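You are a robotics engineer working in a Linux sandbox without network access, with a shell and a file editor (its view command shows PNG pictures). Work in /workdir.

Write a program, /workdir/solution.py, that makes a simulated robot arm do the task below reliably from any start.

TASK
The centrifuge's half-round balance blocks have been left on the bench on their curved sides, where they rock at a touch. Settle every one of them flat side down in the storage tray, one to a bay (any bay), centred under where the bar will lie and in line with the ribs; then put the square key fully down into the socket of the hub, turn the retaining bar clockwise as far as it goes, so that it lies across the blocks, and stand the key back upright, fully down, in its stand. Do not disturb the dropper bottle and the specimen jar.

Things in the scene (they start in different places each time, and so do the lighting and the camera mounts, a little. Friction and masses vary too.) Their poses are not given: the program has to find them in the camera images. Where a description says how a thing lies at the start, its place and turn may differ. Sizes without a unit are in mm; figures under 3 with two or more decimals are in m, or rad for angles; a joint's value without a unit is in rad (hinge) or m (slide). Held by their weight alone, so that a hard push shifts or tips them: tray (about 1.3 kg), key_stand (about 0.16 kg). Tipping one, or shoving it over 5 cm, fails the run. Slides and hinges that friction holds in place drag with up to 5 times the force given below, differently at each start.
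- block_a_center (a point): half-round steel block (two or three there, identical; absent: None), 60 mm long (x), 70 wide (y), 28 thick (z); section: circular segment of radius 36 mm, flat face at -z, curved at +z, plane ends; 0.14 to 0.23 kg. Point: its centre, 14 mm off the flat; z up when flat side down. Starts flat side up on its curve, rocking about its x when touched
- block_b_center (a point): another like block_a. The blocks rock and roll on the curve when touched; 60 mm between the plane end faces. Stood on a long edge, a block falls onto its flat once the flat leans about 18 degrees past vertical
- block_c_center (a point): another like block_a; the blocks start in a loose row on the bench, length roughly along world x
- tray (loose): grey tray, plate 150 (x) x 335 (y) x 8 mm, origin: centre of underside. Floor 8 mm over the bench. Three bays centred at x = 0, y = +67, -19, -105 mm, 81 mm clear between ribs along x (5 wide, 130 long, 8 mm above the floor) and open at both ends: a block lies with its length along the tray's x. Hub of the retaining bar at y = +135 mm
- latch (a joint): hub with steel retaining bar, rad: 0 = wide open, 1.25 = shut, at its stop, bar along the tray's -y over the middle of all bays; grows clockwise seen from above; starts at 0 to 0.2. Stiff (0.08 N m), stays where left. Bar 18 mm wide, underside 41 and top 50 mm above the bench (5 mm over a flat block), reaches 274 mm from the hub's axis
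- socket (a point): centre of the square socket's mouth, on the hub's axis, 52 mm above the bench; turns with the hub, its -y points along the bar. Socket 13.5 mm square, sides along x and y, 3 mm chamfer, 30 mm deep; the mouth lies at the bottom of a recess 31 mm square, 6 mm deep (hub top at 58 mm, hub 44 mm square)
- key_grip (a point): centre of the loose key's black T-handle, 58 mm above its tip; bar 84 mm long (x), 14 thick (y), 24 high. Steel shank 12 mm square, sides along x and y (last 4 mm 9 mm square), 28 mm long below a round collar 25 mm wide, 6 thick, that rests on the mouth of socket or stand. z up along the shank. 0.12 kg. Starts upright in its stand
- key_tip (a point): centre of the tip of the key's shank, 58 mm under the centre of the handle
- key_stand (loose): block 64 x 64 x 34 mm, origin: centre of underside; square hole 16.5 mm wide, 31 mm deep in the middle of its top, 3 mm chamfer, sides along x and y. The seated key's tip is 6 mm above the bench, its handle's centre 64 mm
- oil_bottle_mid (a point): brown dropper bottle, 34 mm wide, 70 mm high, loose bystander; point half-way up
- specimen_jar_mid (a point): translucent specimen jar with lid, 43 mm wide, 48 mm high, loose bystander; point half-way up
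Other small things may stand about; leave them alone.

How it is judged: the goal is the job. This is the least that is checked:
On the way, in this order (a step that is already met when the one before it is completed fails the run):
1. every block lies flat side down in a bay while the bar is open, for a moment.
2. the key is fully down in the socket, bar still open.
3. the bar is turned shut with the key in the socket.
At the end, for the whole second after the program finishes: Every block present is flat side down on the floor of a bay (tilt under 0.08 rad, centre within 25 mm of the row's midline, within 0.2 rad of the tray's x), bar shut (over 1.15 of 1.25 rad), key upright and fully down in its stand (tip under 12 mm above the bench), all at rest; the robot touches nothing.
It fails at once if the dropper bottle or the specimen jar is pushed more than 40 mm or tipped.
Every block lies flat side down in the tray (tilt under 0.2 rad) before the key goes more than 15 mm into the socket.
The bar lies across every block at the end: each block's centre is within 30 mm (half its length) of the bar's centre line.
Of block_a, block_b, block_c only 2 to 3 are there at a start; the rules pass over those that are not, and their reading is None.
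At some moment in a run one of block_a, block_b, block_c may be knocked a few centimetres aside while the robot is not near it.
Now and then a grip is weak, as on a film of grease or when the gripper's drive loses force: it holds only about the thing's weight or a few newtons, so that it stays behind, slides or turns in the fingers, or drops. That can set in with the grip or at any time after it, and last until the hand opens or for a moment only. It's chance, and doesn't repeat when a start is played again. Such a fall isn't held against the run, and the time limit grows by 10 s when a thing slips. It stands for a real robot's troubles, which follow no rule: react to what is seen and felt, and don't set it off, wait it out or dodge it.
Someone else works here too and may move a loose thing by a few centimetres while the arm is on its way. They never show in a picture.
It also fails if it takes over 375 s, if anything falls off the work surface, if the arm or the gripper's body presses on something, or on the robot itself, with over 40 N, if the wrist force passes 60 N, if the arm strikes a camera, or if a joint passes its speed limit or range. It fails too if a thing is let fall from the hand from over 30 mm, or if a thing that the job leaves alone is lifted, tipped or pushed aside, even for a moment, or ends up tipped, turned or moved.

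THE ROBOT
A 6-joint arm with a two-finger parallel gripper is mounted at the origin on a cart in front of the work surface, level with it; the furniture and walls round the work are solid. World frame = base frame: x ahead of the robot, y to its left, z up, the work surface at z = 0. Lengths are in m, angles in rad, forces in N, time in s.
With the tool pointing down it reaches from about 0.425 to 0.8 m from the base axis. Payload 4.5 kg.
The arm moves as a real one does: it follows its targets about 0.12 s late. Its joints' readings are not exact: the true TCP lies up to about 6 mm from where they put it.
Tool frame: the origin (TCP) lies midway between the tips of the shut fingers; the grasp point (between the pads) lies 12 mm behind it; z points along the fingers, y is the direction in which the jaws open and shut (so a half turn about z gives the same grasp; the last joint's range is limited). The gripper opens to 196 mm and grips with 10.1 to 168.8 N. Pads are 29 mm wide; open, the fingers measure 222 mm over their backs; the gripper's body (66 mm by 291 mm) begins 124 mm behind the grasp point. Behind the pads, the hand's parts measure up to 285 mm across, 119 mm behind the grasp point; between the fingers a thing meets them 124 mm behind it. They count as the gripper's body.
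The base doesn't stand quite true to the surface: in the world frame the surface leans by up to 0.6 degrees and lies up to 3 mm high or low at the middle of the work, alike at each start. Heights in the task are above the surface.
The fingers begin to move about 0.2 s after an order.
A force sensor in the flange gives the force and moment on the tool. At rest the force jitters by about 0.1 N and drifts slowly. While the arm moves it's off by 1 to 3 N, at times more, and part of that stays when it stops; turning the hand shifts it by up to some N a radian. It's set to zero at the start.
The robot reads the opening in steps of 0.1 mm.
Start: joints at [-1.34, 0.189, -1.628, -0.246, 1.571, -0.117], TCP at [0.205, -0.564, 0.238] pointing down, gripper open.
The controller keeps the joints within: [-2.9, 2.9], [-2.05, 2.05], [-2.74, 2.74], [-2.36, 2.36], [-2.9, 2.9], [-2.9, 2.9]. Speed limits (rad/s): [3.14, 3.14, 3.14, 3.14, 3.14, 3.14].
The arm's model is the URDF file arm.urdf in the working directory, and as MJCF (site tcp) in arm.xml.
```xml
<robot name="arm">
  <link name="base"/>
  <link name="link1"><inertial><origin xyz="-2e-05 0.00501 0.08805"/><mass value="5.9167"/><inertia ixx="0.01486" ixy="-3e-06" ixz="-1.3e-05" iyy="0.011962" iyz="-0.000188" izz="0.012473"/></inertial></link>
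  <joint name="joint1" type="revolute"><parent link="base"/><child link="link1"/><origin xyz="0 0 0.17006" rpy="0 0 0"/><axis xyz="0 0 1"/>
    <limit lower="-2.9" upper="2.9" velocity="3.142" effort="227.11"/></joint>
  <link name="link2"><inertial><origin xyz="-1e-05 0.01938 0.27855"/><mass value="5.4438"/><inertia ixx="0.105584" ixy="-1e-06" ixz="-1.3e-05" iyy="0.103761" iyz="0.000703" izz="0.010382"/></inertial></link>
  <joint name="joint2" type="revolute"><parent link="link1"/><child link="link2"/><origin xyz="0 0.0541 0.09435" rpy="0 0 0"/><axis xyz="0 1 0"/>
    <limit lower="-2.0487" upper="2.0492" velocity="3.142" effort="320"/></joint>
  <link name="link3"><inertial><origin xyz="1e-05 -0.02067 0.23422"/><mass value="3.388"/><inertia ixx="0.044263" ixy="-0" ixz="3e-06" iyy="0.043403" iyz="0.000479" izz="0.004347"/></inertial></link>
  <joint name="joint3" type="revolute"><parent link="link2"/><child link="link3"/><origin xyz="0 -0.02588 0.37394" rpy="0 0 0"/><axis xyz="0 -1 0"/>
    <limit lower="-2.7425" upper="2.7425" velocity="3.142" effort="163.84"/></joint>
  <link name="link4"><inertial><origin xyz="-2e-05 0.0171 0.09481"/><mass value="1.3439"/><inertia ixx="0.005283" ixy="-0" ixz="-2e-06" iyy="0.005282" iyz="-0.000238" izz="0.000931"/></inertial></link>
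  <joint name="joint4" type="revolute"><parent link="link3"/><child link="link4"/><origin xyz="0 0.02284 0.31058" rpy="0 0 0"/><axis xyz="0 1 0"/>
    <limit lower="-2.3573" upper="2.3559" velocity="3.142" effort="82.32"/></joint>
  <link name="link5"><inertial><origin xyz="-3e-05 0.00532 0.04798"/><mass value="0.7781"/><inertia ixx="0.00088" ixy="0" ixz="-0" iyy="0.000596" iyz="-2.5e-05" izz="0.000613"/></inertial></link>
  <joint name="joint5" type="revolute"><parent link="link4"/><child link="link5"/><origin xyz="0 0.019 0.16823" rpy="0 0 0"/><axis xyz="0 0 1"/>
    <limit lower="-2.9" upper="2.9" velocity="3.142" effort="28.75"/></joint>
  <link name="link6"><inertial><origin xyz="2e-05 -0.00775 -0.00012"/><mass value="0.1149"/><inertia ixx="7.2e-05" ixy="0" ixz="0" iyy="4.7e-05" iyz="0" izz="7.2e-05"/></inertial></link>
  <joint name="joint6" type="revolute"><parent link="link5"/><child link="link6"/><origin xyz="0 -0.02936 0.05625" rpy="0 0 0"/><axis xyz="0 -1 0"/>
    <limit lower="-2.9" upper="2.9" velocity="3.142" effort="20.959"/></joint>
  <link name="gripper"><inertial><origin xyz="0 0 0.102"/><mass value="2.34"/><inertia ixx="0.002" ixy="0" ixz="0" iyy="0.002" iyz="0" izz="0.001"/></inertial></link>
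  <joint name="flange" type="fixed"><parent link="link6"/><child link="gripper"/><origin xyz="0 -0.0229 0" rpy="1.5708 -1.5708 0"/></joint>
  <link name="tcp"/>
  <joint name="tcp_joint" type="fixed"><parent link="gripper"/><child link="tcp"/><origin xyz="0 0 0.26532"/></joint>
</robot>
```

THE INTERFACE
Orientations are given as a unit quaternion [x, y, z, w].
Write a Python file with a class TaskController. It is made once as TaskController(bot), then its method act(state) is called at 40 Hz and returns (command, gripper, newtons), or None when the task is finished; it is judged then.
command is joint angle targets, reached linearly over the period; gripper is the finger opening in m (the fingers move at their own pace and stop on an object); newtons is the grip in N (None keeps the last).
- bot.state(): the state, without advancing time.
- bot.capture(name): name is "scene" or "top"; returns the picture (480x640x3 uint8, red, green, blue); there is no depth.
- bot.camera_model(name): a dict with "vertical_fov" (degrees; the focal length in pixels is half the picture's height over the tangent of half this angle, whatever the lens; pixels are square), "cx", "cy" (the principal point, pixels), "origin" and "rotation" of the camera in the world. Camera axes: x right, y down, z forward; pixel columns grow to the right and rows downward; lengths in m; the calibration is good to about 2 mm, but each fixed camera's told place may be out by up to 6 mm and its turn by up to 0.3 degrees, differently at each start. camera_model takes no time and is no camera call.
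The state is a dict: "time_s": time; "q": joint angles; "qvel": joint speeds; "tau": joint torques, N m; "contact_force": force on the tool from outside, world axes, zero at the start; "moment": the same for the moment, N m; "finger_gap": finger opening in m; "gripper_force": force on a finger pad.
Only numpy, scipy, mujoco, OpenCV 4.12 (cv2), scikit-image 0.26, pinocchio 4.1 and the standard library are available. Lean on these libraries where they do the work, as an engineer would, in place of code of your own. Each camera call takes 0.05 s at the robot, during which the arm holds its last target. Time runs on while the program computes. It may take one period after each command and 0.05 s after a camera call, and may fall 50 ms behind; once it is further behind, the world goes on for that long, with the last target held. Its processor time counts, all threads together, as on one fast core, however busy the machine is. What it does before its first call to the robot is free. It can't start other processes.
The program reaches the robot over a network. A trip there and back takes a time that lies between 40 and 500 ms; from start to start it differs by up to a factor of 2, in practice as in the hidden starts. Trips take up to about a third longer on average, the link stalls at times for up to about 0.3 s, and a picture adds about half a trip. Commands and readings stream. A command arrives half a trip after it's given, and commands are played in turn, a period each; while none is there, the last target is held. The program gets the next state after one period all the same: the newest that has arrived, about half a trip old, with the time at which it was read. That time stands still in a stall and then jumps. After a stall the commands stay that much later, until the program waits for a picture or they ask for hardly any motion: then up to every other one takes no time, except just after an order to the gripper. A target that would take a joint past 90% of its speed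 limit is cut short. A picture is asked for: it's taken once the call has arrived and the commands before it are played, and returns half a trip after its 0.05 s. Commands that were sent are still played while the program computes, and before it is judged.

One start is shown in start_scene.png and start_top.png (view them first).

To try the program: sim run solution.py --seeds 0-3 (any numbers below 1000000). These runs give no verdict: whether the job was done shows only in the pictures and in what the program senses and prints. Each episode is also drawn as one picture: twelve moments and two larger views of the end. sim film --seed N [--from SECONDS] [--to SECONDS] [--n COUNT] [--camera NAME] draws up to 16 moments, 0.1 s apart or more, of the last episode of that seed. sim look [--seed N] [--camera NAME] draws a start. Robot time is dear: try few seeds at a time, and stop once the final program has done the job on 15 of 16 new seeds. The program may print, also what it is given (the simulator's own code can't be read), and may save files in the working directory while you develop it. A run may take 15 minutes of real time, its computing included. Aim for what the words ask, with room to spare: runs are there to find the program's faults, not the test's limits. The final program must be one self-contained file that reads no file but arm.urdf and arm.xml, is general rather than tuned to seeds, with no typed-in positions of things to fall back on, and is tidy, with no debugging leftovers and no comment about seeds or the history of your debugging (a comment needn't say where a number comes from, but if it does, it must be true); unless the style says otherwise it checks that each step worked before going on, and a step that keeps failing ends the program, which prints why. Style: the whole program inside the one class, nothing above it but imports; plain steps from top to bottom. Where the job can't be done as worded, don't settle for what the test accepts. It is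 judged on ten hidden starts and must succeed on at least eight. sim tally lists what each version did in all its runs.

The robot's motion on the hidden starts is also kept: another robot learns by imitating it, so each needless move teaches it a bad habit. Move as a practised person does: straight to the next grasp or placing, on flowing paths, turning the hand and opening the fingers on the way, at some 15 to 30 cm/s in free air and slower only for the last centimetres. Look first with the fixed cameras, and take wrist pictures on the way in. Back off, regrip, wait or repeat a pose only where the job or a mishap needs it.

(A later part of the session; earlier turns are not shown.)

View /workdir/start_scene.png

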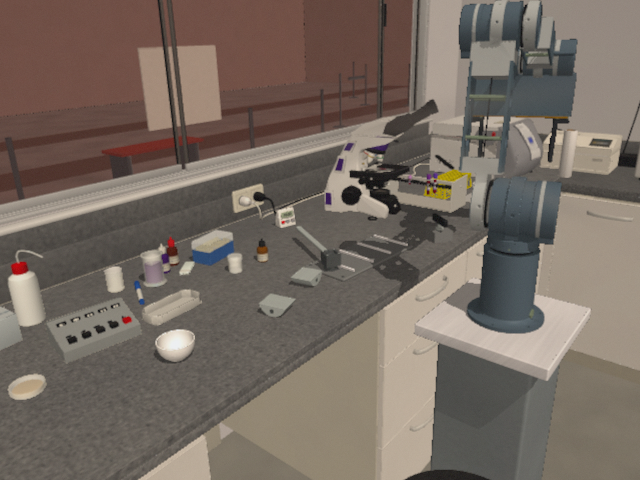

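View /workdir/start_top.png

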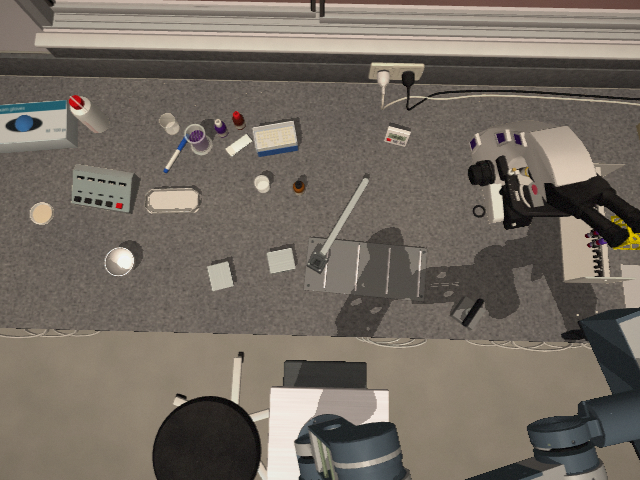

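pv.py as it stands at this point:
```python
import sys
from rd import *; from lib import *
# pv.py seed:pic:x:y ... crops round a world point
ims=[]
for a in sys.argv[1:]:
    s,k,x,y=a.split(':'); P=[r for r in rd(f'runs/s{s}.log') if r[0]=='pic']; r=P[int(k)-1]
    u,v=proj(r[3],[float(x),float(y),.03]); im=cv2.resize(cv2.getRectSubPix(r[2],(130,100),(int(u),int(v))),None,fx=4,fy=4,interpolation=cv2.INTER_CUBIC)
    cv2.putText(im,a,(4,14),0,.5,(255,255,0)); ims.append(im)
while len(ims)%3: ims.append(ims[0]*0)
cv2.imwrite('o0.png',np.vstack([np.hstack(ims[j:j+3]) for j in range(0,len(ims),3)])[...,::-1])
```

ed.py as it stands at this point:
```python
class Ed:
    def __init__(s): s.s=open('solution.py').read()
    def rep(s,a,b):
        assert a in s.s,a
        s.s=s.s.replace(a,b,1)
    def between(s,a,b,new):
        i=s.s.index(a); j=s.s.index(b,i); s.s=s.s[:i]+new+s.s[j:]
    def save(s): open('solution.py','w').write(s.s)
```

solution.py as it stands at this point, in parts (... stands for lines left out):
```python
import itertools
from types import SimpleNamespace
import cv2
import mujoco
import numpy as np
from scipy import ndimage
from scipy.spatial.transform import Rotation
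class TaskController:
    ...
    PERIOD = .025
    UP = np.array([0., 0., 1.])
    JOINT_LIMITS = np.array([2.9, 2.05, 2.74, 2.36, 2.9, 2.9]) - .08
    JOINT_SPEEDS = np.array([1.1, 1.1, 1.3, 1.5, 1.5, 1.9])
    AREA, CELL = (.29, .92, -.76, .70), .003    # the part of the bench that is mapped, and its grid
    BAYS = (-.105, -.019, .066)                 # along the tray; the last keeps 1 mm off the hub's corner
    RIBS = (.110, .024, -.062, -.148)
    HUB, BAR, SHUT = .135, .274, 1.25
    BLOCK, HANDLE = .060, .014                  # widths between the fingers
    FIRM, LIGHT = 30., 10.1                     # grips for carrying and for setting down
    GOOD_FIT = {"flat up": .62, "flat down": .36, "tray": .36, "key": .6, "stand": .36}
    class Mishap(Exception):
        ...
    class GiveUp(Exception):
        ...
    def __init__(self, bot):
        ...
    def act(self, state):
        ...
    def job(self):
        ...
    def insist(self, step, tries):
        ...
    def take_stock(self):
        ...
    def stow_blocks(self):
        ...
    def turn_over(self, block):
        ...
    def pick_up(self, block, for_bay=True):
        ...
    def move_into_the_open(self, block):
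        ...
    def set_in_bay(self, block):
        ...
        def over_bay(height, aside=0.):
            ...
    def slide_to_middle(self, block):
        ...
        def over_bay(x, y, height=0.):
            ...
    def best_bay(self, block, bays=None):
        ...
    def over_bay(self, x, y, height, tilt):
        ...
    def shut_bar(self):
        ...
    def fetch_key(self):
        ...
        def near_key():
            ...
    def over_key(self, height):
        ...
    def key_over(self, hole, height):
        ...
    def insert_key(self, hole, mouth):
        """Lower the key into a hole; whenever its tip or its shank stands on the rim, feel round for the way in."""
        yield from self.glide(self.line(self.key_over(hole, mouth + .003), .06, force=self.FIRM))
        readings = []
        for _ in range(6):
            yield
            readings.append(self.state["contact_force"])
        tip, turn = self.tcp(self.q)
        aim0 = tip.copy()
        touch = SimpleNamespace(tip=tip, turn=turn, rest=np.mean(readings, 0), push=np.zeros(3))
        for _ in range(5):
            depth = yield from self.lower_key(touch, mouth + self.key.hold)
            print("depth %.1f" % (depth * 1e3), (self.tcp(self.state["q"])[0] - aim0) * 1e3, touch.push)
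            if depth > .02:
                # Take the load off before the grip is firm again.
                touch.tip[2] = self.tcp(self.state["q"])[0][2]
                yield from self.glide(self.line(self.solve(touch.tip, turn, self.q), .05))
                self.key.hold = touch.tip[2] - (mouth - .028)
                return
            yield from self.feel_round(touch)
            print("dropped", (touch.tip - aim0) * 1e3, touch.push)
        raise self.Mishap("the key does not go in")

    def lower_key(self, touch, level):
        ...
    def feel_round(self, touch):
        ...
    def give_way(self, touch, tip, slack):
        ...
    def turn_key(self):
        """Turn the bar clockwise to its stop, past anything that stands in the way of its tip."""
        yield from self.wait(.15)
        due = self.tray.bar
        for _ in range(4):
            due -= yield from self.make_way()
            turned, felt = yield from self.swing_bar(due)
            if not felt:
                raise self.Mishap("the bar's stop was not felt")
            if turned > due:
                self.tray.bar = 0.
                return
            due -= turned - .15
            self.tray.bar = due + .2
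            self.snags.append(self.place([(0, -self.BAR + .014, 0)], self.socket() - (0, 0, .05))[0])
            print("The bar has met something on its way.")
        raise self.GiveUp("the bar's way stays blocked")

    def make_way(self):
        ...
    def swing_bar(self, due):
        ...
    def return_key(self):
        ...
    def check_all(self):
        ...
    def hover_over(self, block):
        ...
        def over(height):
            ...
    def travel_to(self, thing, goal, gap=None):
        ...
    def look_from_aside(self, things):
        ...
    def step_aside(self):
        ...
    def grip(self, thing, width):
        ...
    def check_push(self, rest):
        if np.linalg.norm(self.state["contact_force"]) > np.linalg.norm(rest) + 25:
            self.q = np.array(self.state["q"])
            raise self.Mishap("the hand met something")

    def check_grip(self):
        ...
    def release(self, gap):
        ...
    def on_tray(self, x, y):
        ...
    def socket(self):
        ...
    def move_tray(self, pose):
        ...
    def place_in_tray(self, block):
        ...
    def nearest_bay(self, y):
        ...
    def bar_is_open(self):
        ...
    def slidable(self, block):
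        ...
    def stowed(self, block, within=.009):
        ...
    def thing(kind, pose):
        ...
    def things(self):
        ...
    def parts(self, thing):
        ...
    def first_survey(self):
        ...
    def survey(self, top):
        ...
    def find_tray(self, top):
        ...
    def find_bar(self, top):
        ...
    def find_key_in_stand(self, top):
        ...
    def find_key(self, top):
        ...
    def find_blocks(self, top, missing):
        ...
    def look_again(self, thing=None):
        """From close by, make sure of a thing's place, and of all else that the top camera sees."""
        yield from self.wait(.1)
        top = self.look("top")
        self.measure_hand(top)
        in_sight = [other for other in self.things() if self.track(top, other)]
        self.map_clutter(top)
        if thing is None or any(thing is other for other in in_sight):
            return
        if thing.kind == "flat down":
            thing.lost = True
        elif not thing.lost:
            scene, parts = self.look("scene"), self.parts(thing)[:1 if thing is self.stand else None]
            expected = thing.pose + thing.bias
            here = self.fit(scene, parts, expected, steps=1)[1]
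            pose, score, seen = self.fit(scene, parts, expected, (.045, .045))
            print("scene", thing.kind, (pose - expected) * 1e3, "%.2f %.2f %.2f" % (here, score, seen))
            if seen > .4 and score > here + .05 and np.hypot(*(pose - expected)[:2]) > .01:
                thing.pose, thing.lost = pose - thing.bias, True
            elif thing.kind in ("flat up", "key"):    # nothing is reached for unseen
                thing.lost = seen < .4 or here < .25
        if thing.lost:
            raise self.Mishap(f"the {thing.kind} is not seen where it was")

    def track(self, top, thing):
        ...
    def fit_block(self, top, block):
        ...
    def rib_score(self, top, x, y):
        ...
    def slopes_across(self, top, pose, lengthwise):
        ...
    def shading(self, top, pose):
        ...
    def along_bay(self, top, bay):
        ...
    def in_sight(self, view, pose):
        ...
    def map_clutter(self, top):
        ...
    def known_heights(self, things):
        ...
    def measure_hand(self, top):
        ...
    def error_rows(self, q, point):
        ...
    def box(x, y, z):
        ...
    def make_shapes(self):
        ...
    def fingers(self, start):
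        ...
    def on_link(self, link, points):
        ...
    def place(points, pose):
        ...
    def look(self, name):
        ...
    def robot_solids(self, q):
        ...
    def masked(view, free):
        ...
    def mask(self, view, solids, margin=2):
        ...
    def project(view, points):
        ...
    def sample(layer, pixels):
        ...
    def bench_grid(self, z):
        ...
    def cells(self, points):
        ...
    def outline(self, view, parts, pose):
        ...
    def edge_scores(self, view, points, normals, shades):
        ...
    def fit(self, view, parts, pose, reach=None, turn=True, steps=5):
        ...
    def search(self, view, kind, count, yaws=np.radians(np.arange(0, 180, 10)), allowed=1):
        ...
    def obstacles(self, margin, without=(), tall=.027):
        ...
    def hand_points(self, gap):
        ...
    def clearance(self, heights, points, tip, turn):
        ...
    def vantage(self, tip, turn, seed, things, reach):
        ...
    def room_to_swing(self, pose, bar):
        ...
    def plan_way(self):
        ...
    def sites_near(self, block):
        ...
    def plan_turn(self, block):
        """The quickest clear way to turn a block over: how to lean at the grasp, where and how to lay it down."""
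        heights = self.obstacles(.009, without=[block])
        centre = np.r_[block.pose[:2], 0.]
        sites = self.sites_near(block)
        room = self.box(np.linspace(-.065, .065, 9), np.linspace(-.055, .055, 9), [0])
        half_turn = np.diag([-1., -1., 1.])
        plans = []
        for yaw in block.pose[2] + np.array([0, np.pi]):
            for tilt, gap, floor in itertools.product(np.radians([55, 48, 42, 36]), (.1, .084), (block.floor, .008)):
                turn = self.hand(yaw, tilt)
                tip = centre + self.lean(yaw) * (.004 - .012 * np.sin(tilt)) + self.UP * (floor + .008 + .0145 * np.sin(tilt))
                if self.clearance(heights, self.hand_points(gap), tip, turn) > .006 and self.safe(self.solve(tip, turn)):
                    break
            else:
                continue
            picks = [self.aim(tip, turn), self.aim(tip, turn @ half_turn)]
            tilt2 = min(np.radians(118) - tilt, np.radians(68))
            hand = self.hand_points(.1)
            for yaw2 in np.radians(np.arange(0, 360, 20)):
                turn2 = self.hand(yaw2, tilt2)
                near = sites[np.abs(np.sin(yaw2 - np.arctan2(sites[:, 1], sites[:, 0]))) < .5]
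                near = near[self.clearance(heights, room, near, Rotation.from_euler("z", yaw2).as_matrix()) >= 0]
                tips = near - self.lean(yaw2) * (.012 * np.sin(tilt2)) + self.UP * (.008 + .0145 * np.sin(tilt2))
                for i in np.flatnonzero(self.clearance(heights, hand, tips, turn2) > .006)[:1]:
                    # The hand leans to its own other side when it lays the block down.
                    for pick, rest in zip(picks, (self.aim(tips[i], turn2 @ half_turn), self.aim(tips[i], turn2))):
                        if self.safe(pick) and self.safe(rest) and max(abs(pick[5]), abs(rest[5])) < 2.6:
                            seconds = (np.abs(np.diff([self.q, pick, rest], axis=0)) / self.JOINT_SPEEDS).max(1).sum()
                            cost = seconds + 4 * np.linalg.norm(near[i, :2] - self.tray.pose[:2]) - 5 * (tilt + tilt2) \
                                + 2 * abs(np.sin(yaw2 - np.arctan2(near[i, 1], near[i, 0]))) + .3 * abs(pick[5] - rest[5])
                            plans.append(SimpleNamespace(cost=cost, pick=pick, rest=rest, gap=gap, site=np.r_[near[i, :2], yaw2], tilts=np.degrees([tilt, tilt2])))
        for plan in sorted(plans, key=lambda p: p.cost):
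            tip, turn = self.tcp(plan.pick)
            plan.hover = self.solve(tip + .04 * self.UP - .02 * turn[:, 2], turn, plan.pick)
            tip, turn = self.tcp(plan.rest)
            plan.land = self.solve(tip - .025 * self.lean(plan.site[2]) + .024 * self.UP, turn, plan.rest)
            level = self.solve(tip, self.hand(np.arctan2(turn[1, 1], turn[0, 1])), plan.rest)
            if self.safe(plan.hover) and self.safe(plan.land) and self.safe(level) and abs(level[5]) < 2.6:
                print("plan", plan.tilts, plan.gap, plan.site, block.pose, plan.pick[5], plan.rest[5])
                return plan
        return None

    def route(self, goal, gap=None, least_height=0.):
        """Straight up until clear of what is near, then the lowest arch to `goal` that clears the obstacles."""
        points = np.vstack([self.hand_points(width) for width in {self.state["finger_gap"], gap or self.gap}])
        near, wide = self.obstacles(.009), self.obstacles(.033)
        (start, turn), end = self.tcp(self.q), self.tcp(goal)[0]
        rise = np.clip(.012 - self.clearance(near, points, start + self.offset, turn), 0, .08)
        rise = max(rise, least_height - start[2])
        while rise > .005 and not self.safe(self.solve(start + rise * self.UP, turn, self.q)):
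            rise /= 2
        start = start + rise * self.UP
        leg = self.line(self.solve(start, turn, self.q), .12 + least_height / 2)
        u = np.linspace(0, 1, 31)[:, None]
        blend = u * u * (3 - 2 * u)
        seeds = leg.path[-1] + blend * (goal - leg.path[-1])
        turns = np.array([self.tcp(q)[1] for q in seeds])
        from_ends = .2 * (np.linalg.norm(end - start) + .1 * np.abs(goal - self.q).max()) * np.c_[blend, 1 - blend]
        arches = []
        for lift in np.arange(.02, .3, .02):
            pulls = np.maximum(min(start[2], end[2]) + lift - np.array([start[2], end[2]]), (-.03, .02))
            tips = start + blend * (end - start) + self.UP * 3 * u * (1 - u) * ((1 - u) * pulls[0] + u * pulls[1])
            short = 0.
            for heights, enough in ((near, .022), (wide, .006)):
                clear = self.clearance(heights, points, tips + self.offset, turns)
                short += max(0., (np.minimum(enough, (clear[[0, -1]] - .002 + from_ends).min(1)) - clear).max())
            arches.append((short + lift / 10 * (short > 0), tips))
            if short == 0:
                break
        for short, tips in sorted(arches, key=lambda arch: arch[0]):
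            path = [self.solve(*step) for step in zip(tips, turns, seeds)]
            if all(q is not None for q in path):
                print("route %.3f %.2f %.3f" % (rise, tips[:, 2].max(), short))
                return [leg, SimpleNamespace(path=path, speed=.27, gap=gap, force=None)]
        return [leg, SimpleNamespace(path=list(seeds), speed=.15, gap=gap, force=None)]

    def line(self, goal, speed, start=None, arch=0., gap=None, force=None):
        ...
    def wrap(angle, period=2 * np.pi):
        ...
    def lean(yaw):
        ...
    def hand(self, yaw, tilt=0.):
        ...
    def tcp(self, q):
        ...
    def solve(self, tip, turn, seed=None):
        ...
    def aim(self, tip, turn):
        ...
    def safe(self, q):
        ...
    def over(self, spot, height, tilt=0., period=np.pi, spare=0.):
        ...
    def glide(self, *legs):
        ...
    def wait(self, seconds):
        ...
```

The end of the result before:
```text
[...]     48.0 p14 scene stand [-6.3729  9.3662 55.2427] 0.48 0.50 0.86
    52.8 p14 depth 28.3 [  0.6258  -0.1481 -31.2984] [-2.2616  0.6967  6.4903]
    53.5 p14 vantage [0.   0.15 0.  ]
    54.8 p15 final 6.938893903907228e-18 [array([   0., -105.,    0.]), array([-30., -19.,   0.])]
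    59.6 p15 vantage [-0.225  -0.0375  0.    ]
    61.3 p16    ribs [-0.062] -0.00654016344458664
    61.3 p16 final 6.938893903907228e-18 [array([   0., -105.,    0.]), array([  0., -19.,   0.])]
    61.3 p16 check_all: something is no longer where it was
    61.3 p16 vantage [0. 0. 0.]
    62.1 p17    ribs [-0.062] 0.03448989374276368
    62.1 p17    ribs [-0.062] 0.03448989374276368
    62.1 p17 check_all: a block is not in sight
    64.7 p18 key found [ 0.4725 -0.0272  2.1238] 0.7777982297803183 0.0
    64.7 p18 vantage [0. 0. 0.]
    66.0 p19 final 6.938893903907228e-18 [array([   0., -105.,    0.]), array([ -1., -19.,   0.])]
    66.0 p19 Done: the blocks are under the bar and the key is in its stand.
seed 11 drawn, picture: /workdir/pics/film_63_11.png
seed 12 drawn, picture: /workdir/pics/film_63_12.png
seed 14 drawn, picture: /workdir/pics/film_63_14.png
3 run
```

```bash
cd /workdir && python3 pv.py 14:15:0.5:-0.3 14:16:0.5:-0.3 14:19:0.5:-0.3; sed -n '/^seed 14: ran/,$p' out.txt | awk '$1>54' | cut -c1-150
```

View /workdir/o0.png

```text
seed 14: ran (67.78 s, 1.72 s of it while the program computed)
  peaks (forces smoothed over 0.04 s; joint_speed as a share of its limit): {'wrist_N': 21.69, 'joint_speed': 0.6}; upsets: ['block_c knocked at 49.2 
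  printed:
    54.8 p15    hand True [0.3763 9.9493] [-0.    1.25] 0.66 0.54
    54.8 p15    track tray [ 0.5     0.25   -3.0653] 0.54 1.00
    54.8 p15    track key [-1.7652  2.3392 23.4856] 0.78 1.00
    54.8 p15    track flat down [0. 0. 0.] 1.00 1.00
    54.8 p15    track flat down [-28.7334  -3.9235   0.    ] 1.00 1.00
    54.8 p15 final 6.938893903907228e-18 [array([   0., -105.,    0.]), array([-30., -19.,   0.])]
    54.8 p15 route 0.000 0.13 0.000
    59.6 p15 vantage [-0.225  -0.0375  0.    ]
    59.6 p15 route 0.029 0.13 0.000
    61.3 p16    hand True [2.6768 3.0574] [-1.25 -1.  ] 0.70 0.67
    61.3 p16    track tray [-0.25  0.    0.  ] 0.49 0.96
    61.3 p16    track key [0. 0. 0.] 0.78 1.00
    61.3 p16    track flat down [0. 0. 0.] 1.00 1.00
    61.3 p16    ribs [-0.062] -0.00654016344458664
    61.3 p16    track flat down [-64.0998 -15.3536   0.    ] 0.00 1.00
    61.3 p16 final 6.938893903907228e-18 [array([   0., -105.,    0.]), array([  0., -19.,   0.])]
    61.3 p16 check_all: something is no longer where it was
    61.3 p16 vantage [0. 0. 0.]
    61.3 p16 route 0.000 0.15 0.000
    62.1 p17    hand True [1.9898 2.0911] [-1.5 -1.5] 0.70 0.65
    62.1 p17    track tray [0. 0. 0.] 0.49 0.97
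    62.1 p17    track key [0. 0. 0.] 0.78 1.00
    62.1 p17    track flat down [0. 0. 0.] 1.00 1.00
    62.1 p17    ribs [-0.062] 0.03448989374276368
    62.1 p17    track flat down [ -51.8649   27.7278 -115.8808] 0.00 1.00
    62.1 p17    track flat down [0. 0. 0.] 1.00 1.00
    62.1 p17    ribs [-0.062] 0.03448989374276368
    62.1 p17    track flat down [ -51.8649   27.7278 -115.8808] 0.00 1.00
    62.1 p17    track flat down [20.8069  2.8412  0.    ] 0.00 1.00
    62.1 p17    track flat up [-2.      1.25   -5.5776] 0.47 1.00
    62.1 p17    track flat up [0. 0. 0.] 0.45 1.00
    62.1 p17    track flat down [0. 0. 0.] 0.00 1.00
    62.1 p17    track flat down [   69.1989   -63.5464 -1576.1246] 0.00 1.00
    62.1 p17    track flat down [  39.4489   -6.0464 -110.5587] 0.00 1.00
    62.1 p17 check_all: a block is not in sight
    62.1 p17 route 0.040 0.24 0.000
    64.7 p18 key found [ 0.4725 -0.0272  2.1238] 0.7777982297803183 0.0
    64.7 p18    track flat down [0. 0. 0.] 1.00 1.00
    64.7 p18    track flat down [-0.9908 -0.1352  0.    ] 1.00 1.00
    64.7 p18    track flat down [-56.4766  -7.7068   0.    ] 0.00 1.00
    64.7 p18    track flat up [0. 0. 0.] 0.45 1.00
    64.7 p18    track flat down [0. 0. 0.] 0.00 1.00
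    64.7 p18    track flat down [   -8.1503   -74.0629 -1576.212 ] 0.00 1.00
    64.7 p18 vantage [0. 0. 0.]
    64.7 p18 route 0.000 0.25 0.000
    66.0 p19    hand True [4.8668 0.4407] [ 0. -0.] 0.00 0.00
    66.0 p19    track tray [0. 0. 0.] 0.53 1.00
    66.0 p19    track key [0. 0. 0.] 0.78 1.00
    66.0 p19    track flat down [0. 0. 0.] 1.00 1.00
    66.0 p19    track flat down [0. 0. 0.] 1.00 1.00
    66.0 p19 final 6.938893903907228e-18 [array([   0., -105.,    0.]), array([ -1., -19.,   0.])]
    66.0 p19 Done: the blocks are under the bar and the key is in its stand.
seed 11 drawn, picture: /workdir/pics/film_63_11.png
seed 12 drawn, picture: /workdir/pics/film_63_12.png
seed 14 drawn, picture: /workdir/pics/film_63_14.png
```

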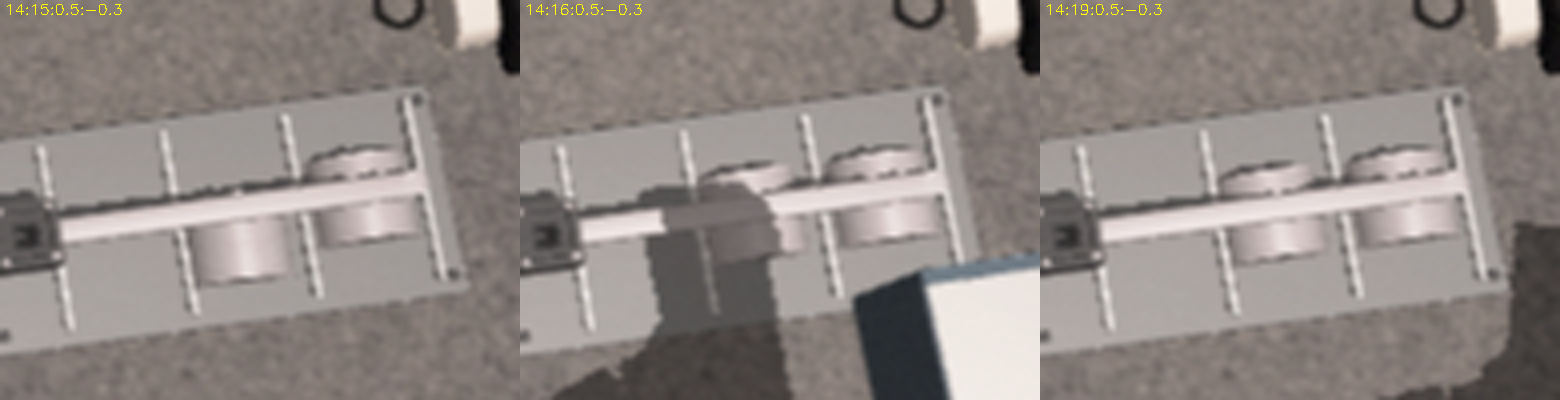

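```bash
cd /workdir && cp solution.py debug_version.py && cat > p1.py <<'E'
from ed import *
import re
e=Ed()
e.rep('''            elif thing.kind in ("flat up", "key"):    # nothing is reached for unseen
                thing.lost = seen < .4 or here < .25
''','''            elif thing.kind in ("flat up", "key") and not thing.sought:    # nothing is reached for unseen
                thing.lost = seen < .15 or here < .25
''')
e.rep("np.linalg.norm(rest) + 25","np.linalg.norm(rest) + 30")
keep=("Done:","Stopped:","{mishap}","bar has met","bar's way")
e.s="".join(l for l in e.s.splitlines(True) if not (l.strip().startswith("print(") and not any(k in l for k in keep)))
e.rep("        aim0 = tip.copy()\n","")
e.rep(", tilts=np.degrees([tilt, tilt2])","")
e.rep("for short, tips in sorted(arches","for _, tips in sorted(arches")
e.save()
E
python3 p1.py; awk 'length>120{print FILENAME": "FNR": "length}' solution.py; grep -n "print(" solution.py; sed -n 1,470p solution.py
```

```text
solution.py: 229: 124
solution.py: 795: 123
solution.py: 953: 129
solution.py: 1001: 140
solution.py: 1040: 126
solution.py: 1041: 121
solution.py: 1059: 122
solution.py: 1060: 130
70:            print("Done: the blocks are under the bar and the key is in its stand.")
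72:            print("Stopped:", why)
82:                print(f"{step.__name__}: {mishap}")
355:            print("The bar has met something on its way.")
364:        print(f"Something stands in the bar's way: drawing the hub aside by {1000 * np.linalg.norm(shift):.0f} mm.")
import itertools
from types import SimpleNamespace

import cv2
import mujoco
import numpy as np
from scipy import ndimage
from scipy.spatial.transform import Rotation


class TaskController:
    """Turns the balance blocks over, stows them, shuts the bar with the key and puts the key back.

    The steps are generators that yield once per control period. Things are placed in the world as the
    top camera sees it, by (x, y, yaw). The arm is stiff, so whatever is set down is held lightly and
    gives way in the fingers.
    """

    PERIOD = .025
    UP = np.array([0., 0., 1.])
    JOINT_LIMITS = np.array([2.9, 2.05, 2.74, 2.36, 2.9, 2.9]) - .08
    JOINT_SPEEDS = np.array([1.1, 1.1, 1.3, 1.5, 1.5, 1.9])
    AREA, CELL = (.29, .92, -.76, .70), .003    # the part of the bench that is mapped, and its grid
    BAYS = (-.105, -.019, .066)                 # along the tray; the last keeps 1 mm off the hub's corner
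    RIBS = (.110, .024, -.062, -.148)
    HUB, BAR, SHUT = .135, .274, 1.25
    BLOCK, HANDLE = .060, .014                  # widths between the fingers
    FIRM, LIGHT = 30., 10.1                     # grips for carrying and for setting down
    GOOD_FIT = {"flat up": .62, "flat down": .36, "tray": .36, "key": .6, "stand": .36}

    class Mishap(Exception):
        """A step did not work; it is tried again after a fresh look."""

    class GiveUp(Exception):
        """The job cannot be finished."""

    def __init__(self, bot):
        cv2.setNumThreads(1)
        self.model = mujoco.MjModel.from_xml_path("arm.xml")
        self.data = mujoco.MjData(self.model)
        self.make_shapes()
        # Errors of the joint readings, the top camera's place and its turn, with their covariance.
        self.errors = np.zeros(12)
        self.doubt = np.diag(np.r_[.007, [.004] * 5, [.004] * 3, [.003] * 3] ** 2)
        self.offset = np.zeros(3)
        self.held = None
        self.snags = []             # points where the bar was stopped short
        self.drawn = np.zeros(3)    # how far the tray has been drawn aside
        self.bot = bot
        self.state = bot.state()
        self.q, self.gap, self.force = np.array(self.state["q"]), self.state["finger_gap"], self.FIRM
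        self.home = self.q.copy()
        self.script = self.job()

    def act(self, state):
        self.state = state
        if next(self.script, "done") == "done":
            return None
        return self.q, self.gap, self.force

    # ---------------------------------------------------------------- the job

    def job(self):
        try:
            self.first_survey()
            yield from self.insist(self.stow_blocks, 8)
            yield from self.insist(self.shut_bar, 5)
            yield from self.insist(self.return_key, 5)
            yield from self.insist(self.check_all, 4)
            print("Done: the blocks are under the bar and the key is in its stand.")
        except self.GiveUp as why:
            print("Stopped:", why)

    def insist(self, step, tries):
        """Do a step; after a mishap see how things stand, and go on from there."""
        for attempt in range(tries):
            try:
                if attempt:
                    yield from self.take_stock()
                return (yield from step())
            except self.Mishap as mishap:
                print(f"{step.__name__}: {mishap}")
        raise self.GiveUp(f"{step.__name__} failed {tries} times")

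    def take_stock(self):
        """Look for a lost thing from close by, once; else move out of the picture and find everything anew."""
        lost = [thing for thing in self.things() if thing.lost]
        if len(lost) == 1 and not lost[0].sought:
            lost[0].sought = True
            yield from self.look_from_aside(lost)
            if lost[0].lost and lost[0].kind.startswith("flat"):
                self.find_blocks(self.top, lost)
            if not any(thing.lost for thing in self.things()):
                return
        yield from self.step_aside()
        self.survey(self.look("top"))

    def stow_blocks(self):
        for _ in range(4 * len(self.blocks)):
            if any(block.lost for block in self.blocks):
                raise self.Mishap("a block is no longer where it was")
            waiting = [block for block in self.blocks if not self.stowed(block)]
            if not waiting:
                return
            if self.held:
                yield from self.set_in_bay(self.held)
                continue
            waiting.sort(key=lambda block: np.hypot(*(block.pose - self.tray.pose)[:2]))
            block = next((b for b in waiting if b.kind == "flat down" or self.plan_turn(b)), None)
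            if block is None:
                yield from self.move_into_the_open(waiting[-1])
            elif self.slidable(block):
                yield from self.slide_to_middle(block)
            else:
                if block.kind == "flat up":
                    yield from self.turn_over(block)
                else:
                    yield from self.hover_over(block)
                yield from self.pick_up(block)
                yield from self.set_in_bay(block)
        raise self.Mishap("the blocks do not stay in their bays")

    def turn_over(self, block):
        """Take a block by its ends with the hand leaning one way, and lay it down leaning the other way."""
        plan = self.plan_turn(block)
        for _ in range(4):
            if plan is None:
                raise self.Mishap("there is no room to turn a block over")
            yield from self.glide(self.route(plan.hover, gap=plan.gap))
            yield from self.look_again(block)
            plan = self.plan_turn(block)
            if plan and np.abs(plan.hover - self.q).max() < .12:
                break
        else:
            raise self.Mishap("the block does not stay put")
        yield from self.glide(self.line(plan.pick, .11, gap=plan.gap))
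        yield from self.grip(block, self.BLOCK)

        # The low edge meets the bench on the last stretch, and the block rolls on over it in the fingers.
        yield from self.glide(self.route(plan.land), self.line(plan.rest, .05, plan.land, force=self.LIGHT))
        yield from self.release(.1)
        block.kind, block.pose, block.floor = "flat down", plan.site, 0.
        yield from self.wait(.15)
        top = self.look("top")
        self.measure_hand(top)
        if not self.track(top, block):
            block.lost = True
            raise self.Mishap("the block did not fall onto its flat")

    def pick_up(self, block, for_bay=True):
        """Bring the open hand round a block and grip its ends, upright or leaning as its bay needs."""
        block.tilt = self.best_bay(block)[1] if for_bay else 0.
        block.hold = .011 + .0145 * abs(np.sin(block.tilt))
        grasp = self.over(block.pose, block.floor + block.hold, block.tilt)
        yield from self.glide(self.line(grasp, .12, arch=.006))
        yield from self.grip(block, self.BLOCK)

    def move_into_the_open(self, block):
        """Move a block that the hand cannot lean over to a free spot, its length towards the robot."""
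        heights = self.obstacles(.075, without=[block])
        sites = self.sites_near(block)
        sites = sites[self.clearance(heights, np.zeros((1, 3)), sites, np.eye(3)) >= 0]
        if not len(sites):
            raise self.Mishap("there is no room to turn a block over")
        site = np.r_[sites[0, :2], np.arctan2(sites[0, 1], sites[0, 0])]
        yield from self.hover_over(block)
        yield from self.pick_up(block, for_bay=False)
        above = self.over(site, block.hold + .015)
        yield from self.glide(self.route(above),
                              self.line(self.over(site, block.hold - .002), .03, above, force=self.LIGHT))
        yield from self.release(.09)
        block.pose, block.floor = site, 0.

    def set_in_bay(self, block):
        """Set a block down in a free bay: in the middle, or at the near end if the bar is already shut."""
        def over_bay(height, aside=0.):
            bay = self.best_bay(block)[0]
            return self.over_bay(x, bay + aside * (bay == self.BAYS[-1]), block.hold + height, block.tilt)

        x = 0. if self.bar_is_open() else np.copysign(.066, self.place_in_tray(block)[0])
        # The way down into the bay next to the hub keeps a little aside of it.
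        yield from self.travel_to(self.tray, lambda: over_bay(.062, -.008))
        bay, near, low = self.best_bay(block)[0], over_bay(.028, -.008), over_bay(.010)
        yield from self.glide(self.line(near, .15), self.line(low, .08, near, force=self.LIGHT),
                              self.line(over_bay(-.002), .03, low))
        yield from self.release(.072 if x else .084)
        block.pose, block.floor = self.on_tray(x, bay), .008
        block.kind, block.between_ribs, block.checked = "flat down", True, False

    def slide_to_middle(self, block):
        """Slide a knocked block back to the middle of its bay, with a finger on either side of the bar's line."""
        def over_bay(x, y, height=0.):
            clear_of_hub = bay - .014 * (bay == self.BAYS[-1])
            return self.over_bay(x, clear_of_hub + y, .011 + .0145 * abs(np.sin(tilt)) + height, tilt)

        x, y, _ = self.place_in_tray(block)
        bay = self.nearest_bay(y)
        tilt = self.best_bay(block, [bay])[1]
        near = np.clip(x / 2, -.012, .012)    # where the fingers can shut without touching the bar
        far = np.clip(near, x - .055, x + .055)
        above, down = over_bay(far, y - bay, .056), over_bay(far, y - bay)
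        yield from self.glide(self.route(above, gap=.084 + 2 * abs(x - far)), self.line(down, .08, above),
                              self.line(over_bay(near, y - bay), .05, down))
        yield from self.grip(block, self.BLOCK)
        self.held = None    # it stays on the floor of its bay
        yield from self.glide(self.line(over_bay(0, 0), .05))
        yield from self.release(.084)
        block.pose, block.between_ribs, block.checked = self.on_tray(0, bay), True, False

    def best_bay(self, block, bays=None):
        """A free bay, and the least tilt that keeps the gripper's body clear of tall things there."""
        if bays is None:
            taken = [self.place_in_tray(other)[1] for other in self.blocks if other is not block]
            bays = [y for y in self.BAYS if all(abs(y - at) > .06 for at in taken)]
        if not bays:
            raise self.Mishap("no bay is free")
        heights, body = self.obstacles(0, tall=.027), self.hand_points(0)
        body = body[body[:, 2] < -.13]
        for tilt in [abs(block.tilt)] if block is self.held else (0., .25, .45, .6):
            for bay in bays:
                spot = self.on_tray(0, bay)
                if self.clearance(heights, body, np.r_[spot[:2], .02], self.hand(spot[2], tilt)) > .01:
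                    # The hand leans towards the hub, which is its left or its right.
                    heading = self.tcp(self.over(spot, .02))[1][:2, 1]
                    return bay, np.copysign(tilt, heading @ (np.cos(spot[2]), np.sin(spot[2])))
        raise self.GiveUp("the hand has no room over a free bay")

    def over_bay(self, x, y, height, tilt):
        return self.over(self.on_tray(x, y) + (0, 0, np.pi * (tilt < 0)), .008 + height, tilt, 2 * np.pi if tilt else np.pi)

    def shut_bar(self):
        while not (self.held and self.key.floor):
            if not self.held:
                yield from self.fetch_key()
                continue
            if self.key.tried:    # it may sit askew in the fingers: the stand sets it straight
                yield from self.return_key()
                continue
            yield from self.travel_to(self.tray, lambda: self.key_over(self.socket(), .075))
            self.key.tried = True
            if all(self.stowed(block, within=.02) for block in self.blocks):
                yield from self.insert_key(self.socket(), mouth=.052)
                self.key.floor = .018
        yield from self.turn_key()

    def fetch_key(self):
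        """Take the key; while the bar is open, only after seeing all blocks in their bays on the way."""
        def near_key():
            over = self.over_key(.092)
            return self.vantage(*self.tcp(over), over, self.blocks, .07)

        key = self.key
        while self.bar_is_open():
            yield from self.stow_blocks()
            yield from self.travel_to(key, near_key, .05)
            if not all(block.checked for block in self.blocks):
                yield from self.look_from_aside(self.blocks)
                yield from self.travel_to(key, lambda: self.over_key(.092))
            if all(map(self.stowed, self.blocks)):
                break
        else:
            yield from self.travel_to(key, lambda: self.over_key(.092), .05)
        above = self.over_key(.084)
        yield from self.glide(self.line(above, .15), self.line(self.over_key(.058), .08, above))
        yield from self.grip(key, self.HANDLE)
        key.hold = .052

    def over_key(self, height):
        spare = self.tray.bar + .45 if self.key.floor else 0.
        return self.over(self.key.pose + (0, 0, np.pi / 2), self.key.floor + height, spare=spare)

    def key_over(self, hole, height):
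        """Joints that hold the key's tip at a height over a square hole, with room left to shut the bar."""
        return self.over(hole, height + self.key.hold, period=np.pi / 2, spare=self.tray.bar + .45)

    def insert_key(self, hole, mouth):
        """Lower the key into a hole; whenever its tip or its shank stands on the rim, feel round for the way in."""
        yield from self.glide(self.line(self.key_over(hole, mouth + .003), .06, force=self.FIRM))
        readings = []
        for _ in range(6):
            yield
            readings.append(self.state["contact_force"])
        tip, turn = self.tcp(self.q)
        touch = SimpleNamespace(tip=tip, turn=turn, rest=np.mean(readings, 0), push=np.zeros(3))
        for _ in range(5):
            depth = yield from self.lower_key(touch, mouth + self.key.hold)
            if depth > .02:
                # Take the load off before the grip is firm again.
                touch.tip[2] = self.tcp(self.state["q"])[0][2]
                yield from self.glide(self.line(self.solve(touch.tip, turn, self.q), .05))
                self.key.hold = touch.tip[2] - (mouth - .028)
                return
            yield from self.feel_round(touch)
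        raise self.Mishap("the key does not go in")

    def lower_key(self, touch, level):
        """Go down until the key is stopped; returns how far the fingertips then are under `level`."""
        speed = 0.
        while True:
            depth = level - touch.tip[2]
            if depth > .037:
                raise self.Mishap("the key met nothing where it should come to rest")
            if touch.push[2] > (4 if depth < .01 else 6):
                return level - self.tcp(self.state["q"])[0][2]
            if depth > .012:
                self.force = self.LIGHT
            speed += .3 * ((.006 if depth < .008 else .025 if depth < .023 else .009) - speed)
            touch.tip[2] -= speed * self.PERIOD
            yield from self.give_way(touch, touch.tip, 2.)

    def feel_round(self, touch):
        """Slide the lightly pressed key along a widening spiral until it sinks."""
        self.force = self.FIRM
        level = self.tcp(self.state["q"])[0][2]
        radius = angle = 0.
        for _ in range(round(14 / self.PERIOD)):
            at = self.tcp(self.state["q"])[0]
            if at[2] < level - .001:
                touch.tip[:2] = at[:2]
                return
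            if radius > .0035 and np.hypot(*touch.push[:2]) > 6:    # against a wall: begin anew, further from it
                radius = .001
            swept = .007 * self.PERIOD / max(radius, .001)
            angle += swept
            radius = min(radius + (.0016 if radius < .0033 else .0033) * swept / (2 * np.pi), .008)
            touch.tip[2] += (touch.push[2] - 8) * .0003 * self.PERIOD
            yield from self.give_way(touch, touch.tip + radius * np.array([np.cos(angle), np.sin(angle), 0]), 4.)
        raise self.Mishap("the key does not find the hole")

    def give_way(self, touch, tip, slack):
        """One period of a move by touch: go to `tip`, and drift with any sideways push over `slack`."""
        self.q = self.solve(tip, touch.turn, self.q)
        yield
        self.check_grip()
        touch.push += .5 * (self.state["contact_force"] - touch.rest - touch.push)
        sideways = np.hypot(*touch.push[:2])
        if sideways > slack:
            touch.tip[:2] += touch.push[:2] * (1 - slack / sideways) * .0004 * self.PERIOD

    def turn_key(self):
        """Turn the bar clockwise to its stop, past anything that stands in the way of its tip."""
        yield from self.wait(.15)
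        due = self.tray.bar
        for _ in range(4):
            due -= yield from self.make_way()
            turned, felt = yield from self.swing_bar(due)
            if not felt:
                raise self.Mishap("the bar's stop was not felt")
            if turned > due:
                self.tray.bar = 0.
                return
            due -= turned - .15
            self.tray.bar = due + .2
            self.snags.append(self.place([(0, -self.BAR + .014, 0)], self.socket() - (0, 0, .05))[0])
            print("The bar has met something on its way.")
        raise self.GiveUp("the bar's way stays blocked")

    def make_way(self):
        """If the bar cannot pass something, draw the tray a little aside by the key; returns the tray's turn."""
        pose = self.plan_way()
        shift = self.place([(0, self.HUB, 0)], pose)[0] - self.place([(0, self.HUB, 0)], self.tray.pose)[0]
        if not shift.any():
            return 0.
        print(f"Something stands in the bar's way: drawing the hub aside by {1000 * np.linalg.norm(shift):.0f} mm.")
        tip, turn = self.tcp(self.q)
        beyond = self.solve(tip + shift * (1 + .003 / np.linalg.norm(shift)), turn, self.q)    # the key has play
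        yield from self.glide(self.line(beyond, .05, force=2 * self.FIRM),
                              self.line(self.solve(tip + shift, turn, beyond), .015, beyond))
        change = pose - self.tray.pose
        self.drawn = self.drawn + change
        self.move_tray(pose)
        return change[2]

    def swing_bar(self, due):
        """Turn until the bar is stopped, then ease back; returns the hand's turn and whether a stop was felt."""
        self.force = 25.
        start, rest = self.q[5], self.state["moment"][2]
        tight = [bar for bar in np.arange(0, due + .2, .1) if self.room_to_swing(self.tray.pose, bar) < .03]
        slow_until = due + .34 - min(tight, default=np.inf)
        drags, speed, felt = [0.], 0., False
        while not felt and self.q[5] - start < due + .5 and self.state["finger_gap"] < self.HANDLE + .002:
            sent = self.q[5] - start
            speed = min(max(4 * (due + .14 - sent), .2), speed + .06, .35 if sent < slow_until else .9)
            self.q = self.q + np.r_[np.zeros(5), speed * self.PERIOD]
            yield
            self.check_grip()
            turned, torque = self.state["q"][5] - start, self.state["moment"][2] - rest
            if turned < due - .05:
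                drags.append(torque)
            felt = torque > (.7 if turned < due - .05 else np.median(drags[-12:]) + .15)
        yield from self.glide(self.line(np.r_[self.q[:5], start + turned - .15], .02, force=self.FIRM))
        return turned, felt

    def return_key(self):
        if not self.held:
            if self.key.floor == 0:
                return
            yield from self.fetch_key()
        self.key.floor = 0.
        yield from self.travel_to(self.stand, lambda: self.key_over(self.stand.pose, .05))
        yield from self.insert_key(self.stand.pose, mouth=.034)
        yield from self.release(.05)
        turn = self.tcp(self.q)[1]
        self.key.pose = np.r_[self.stand.pose[:2], np.arctan2(turn[1, 0], turn[0, 0])]

    def check_all(self):
        """Withdraw until the top camera sees the result, and put right what has been knocked since."""
        for _ in range(4):
            yield from self.look_from_aside([*self.blocks, self.key])
            self.find_bar(self.top)
            if self.key.lost or any(block.lost for block in self.blocks):
                raise self.Mishap("something is no longer where it was")
            if self.tray.bar > .06:
                yield from self.shut_bar()
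            elif not all(map(self.stowed, self.blocks)):
                yield from self.stow_blocks()
            elif self.key.floor == 0:
                return
            yield from self.return_key()
        raise self.Mishap("things do not stay put")

    # ---------------------------------------------------------------- parts of steps

    def hover_over(self, block):
        """Bring the open hand over a block. One that lies on its flat is looked at from beside it, on the way."""
        def over(height):
            return self.over(block.pose, block.floor + height)

        if block.kind == "flat up":
            yield from self.travel_to(block, lambda: over(.05), .09)
            return
        yield from self.travel_to(block, lambda: self.vantage(*self.tcp(over(.1)), over(.1), [block], .2), .09)
        yield from self.glide(self.route(over(.05)))

    def travel_to(self, thing, goal, gap=None):
        """Go to a pose over a thing and look again from there; follow the thing if it has been moved."""
        for _ in range(4):
            before = thing.pose
            yield from self.glide(self.route(goal(), gap=gap))
            yield from self.look_again(thing)
            if np.hypot(*(thing.pose - before)[:2]) < .008 and abs(thing.pose[2] - before[2]) < .1:
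                return
        raise self.Mishap(f"the {thing.kind} does not stay put")

    def look_from_aside(self, things):
        """Move the hand just out of the top camera's sight of the things, and look."""
        tip, turn = self.tcp(self.q)
        height = max(tip[2], .13 + (self.held.hold if self.held else 0))
        yield from self.glide(self.route(self.vantage(np.r_[tip[:2], height], turn, self.q, things, .3)))
        yield from self.look_again()

    def step_aside(self):
        """Swing the arm out of the top camera's picture of the bench, to the nearer side."""
        if self.held is self.key and self.key.floor:
            yield from self.release(.05)
        goal = self.home.copy()
        goal[0] = np.copysign(goal[0], self.q[0])
        goal[5] = self.q[5]
        if np.abs(goal - self.q).max() > .01:
            yield from self.glide(self.route(goal, least_height=.17))
        yield from self.wait(.2)

    def grip(self, thing, width):
        self.gap, self.force, rest = width - .012, self.FIRM, self.state["contact_force"]
        for _ in range(60):
            yield
            self.check_push(rest)
            if self.state["gripper_force"] > self.FIRM / 2 or self.state["finger_gap"] < width - .004:
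                break
        if abs(self.state["finger_gap"] - width) > .004:
```

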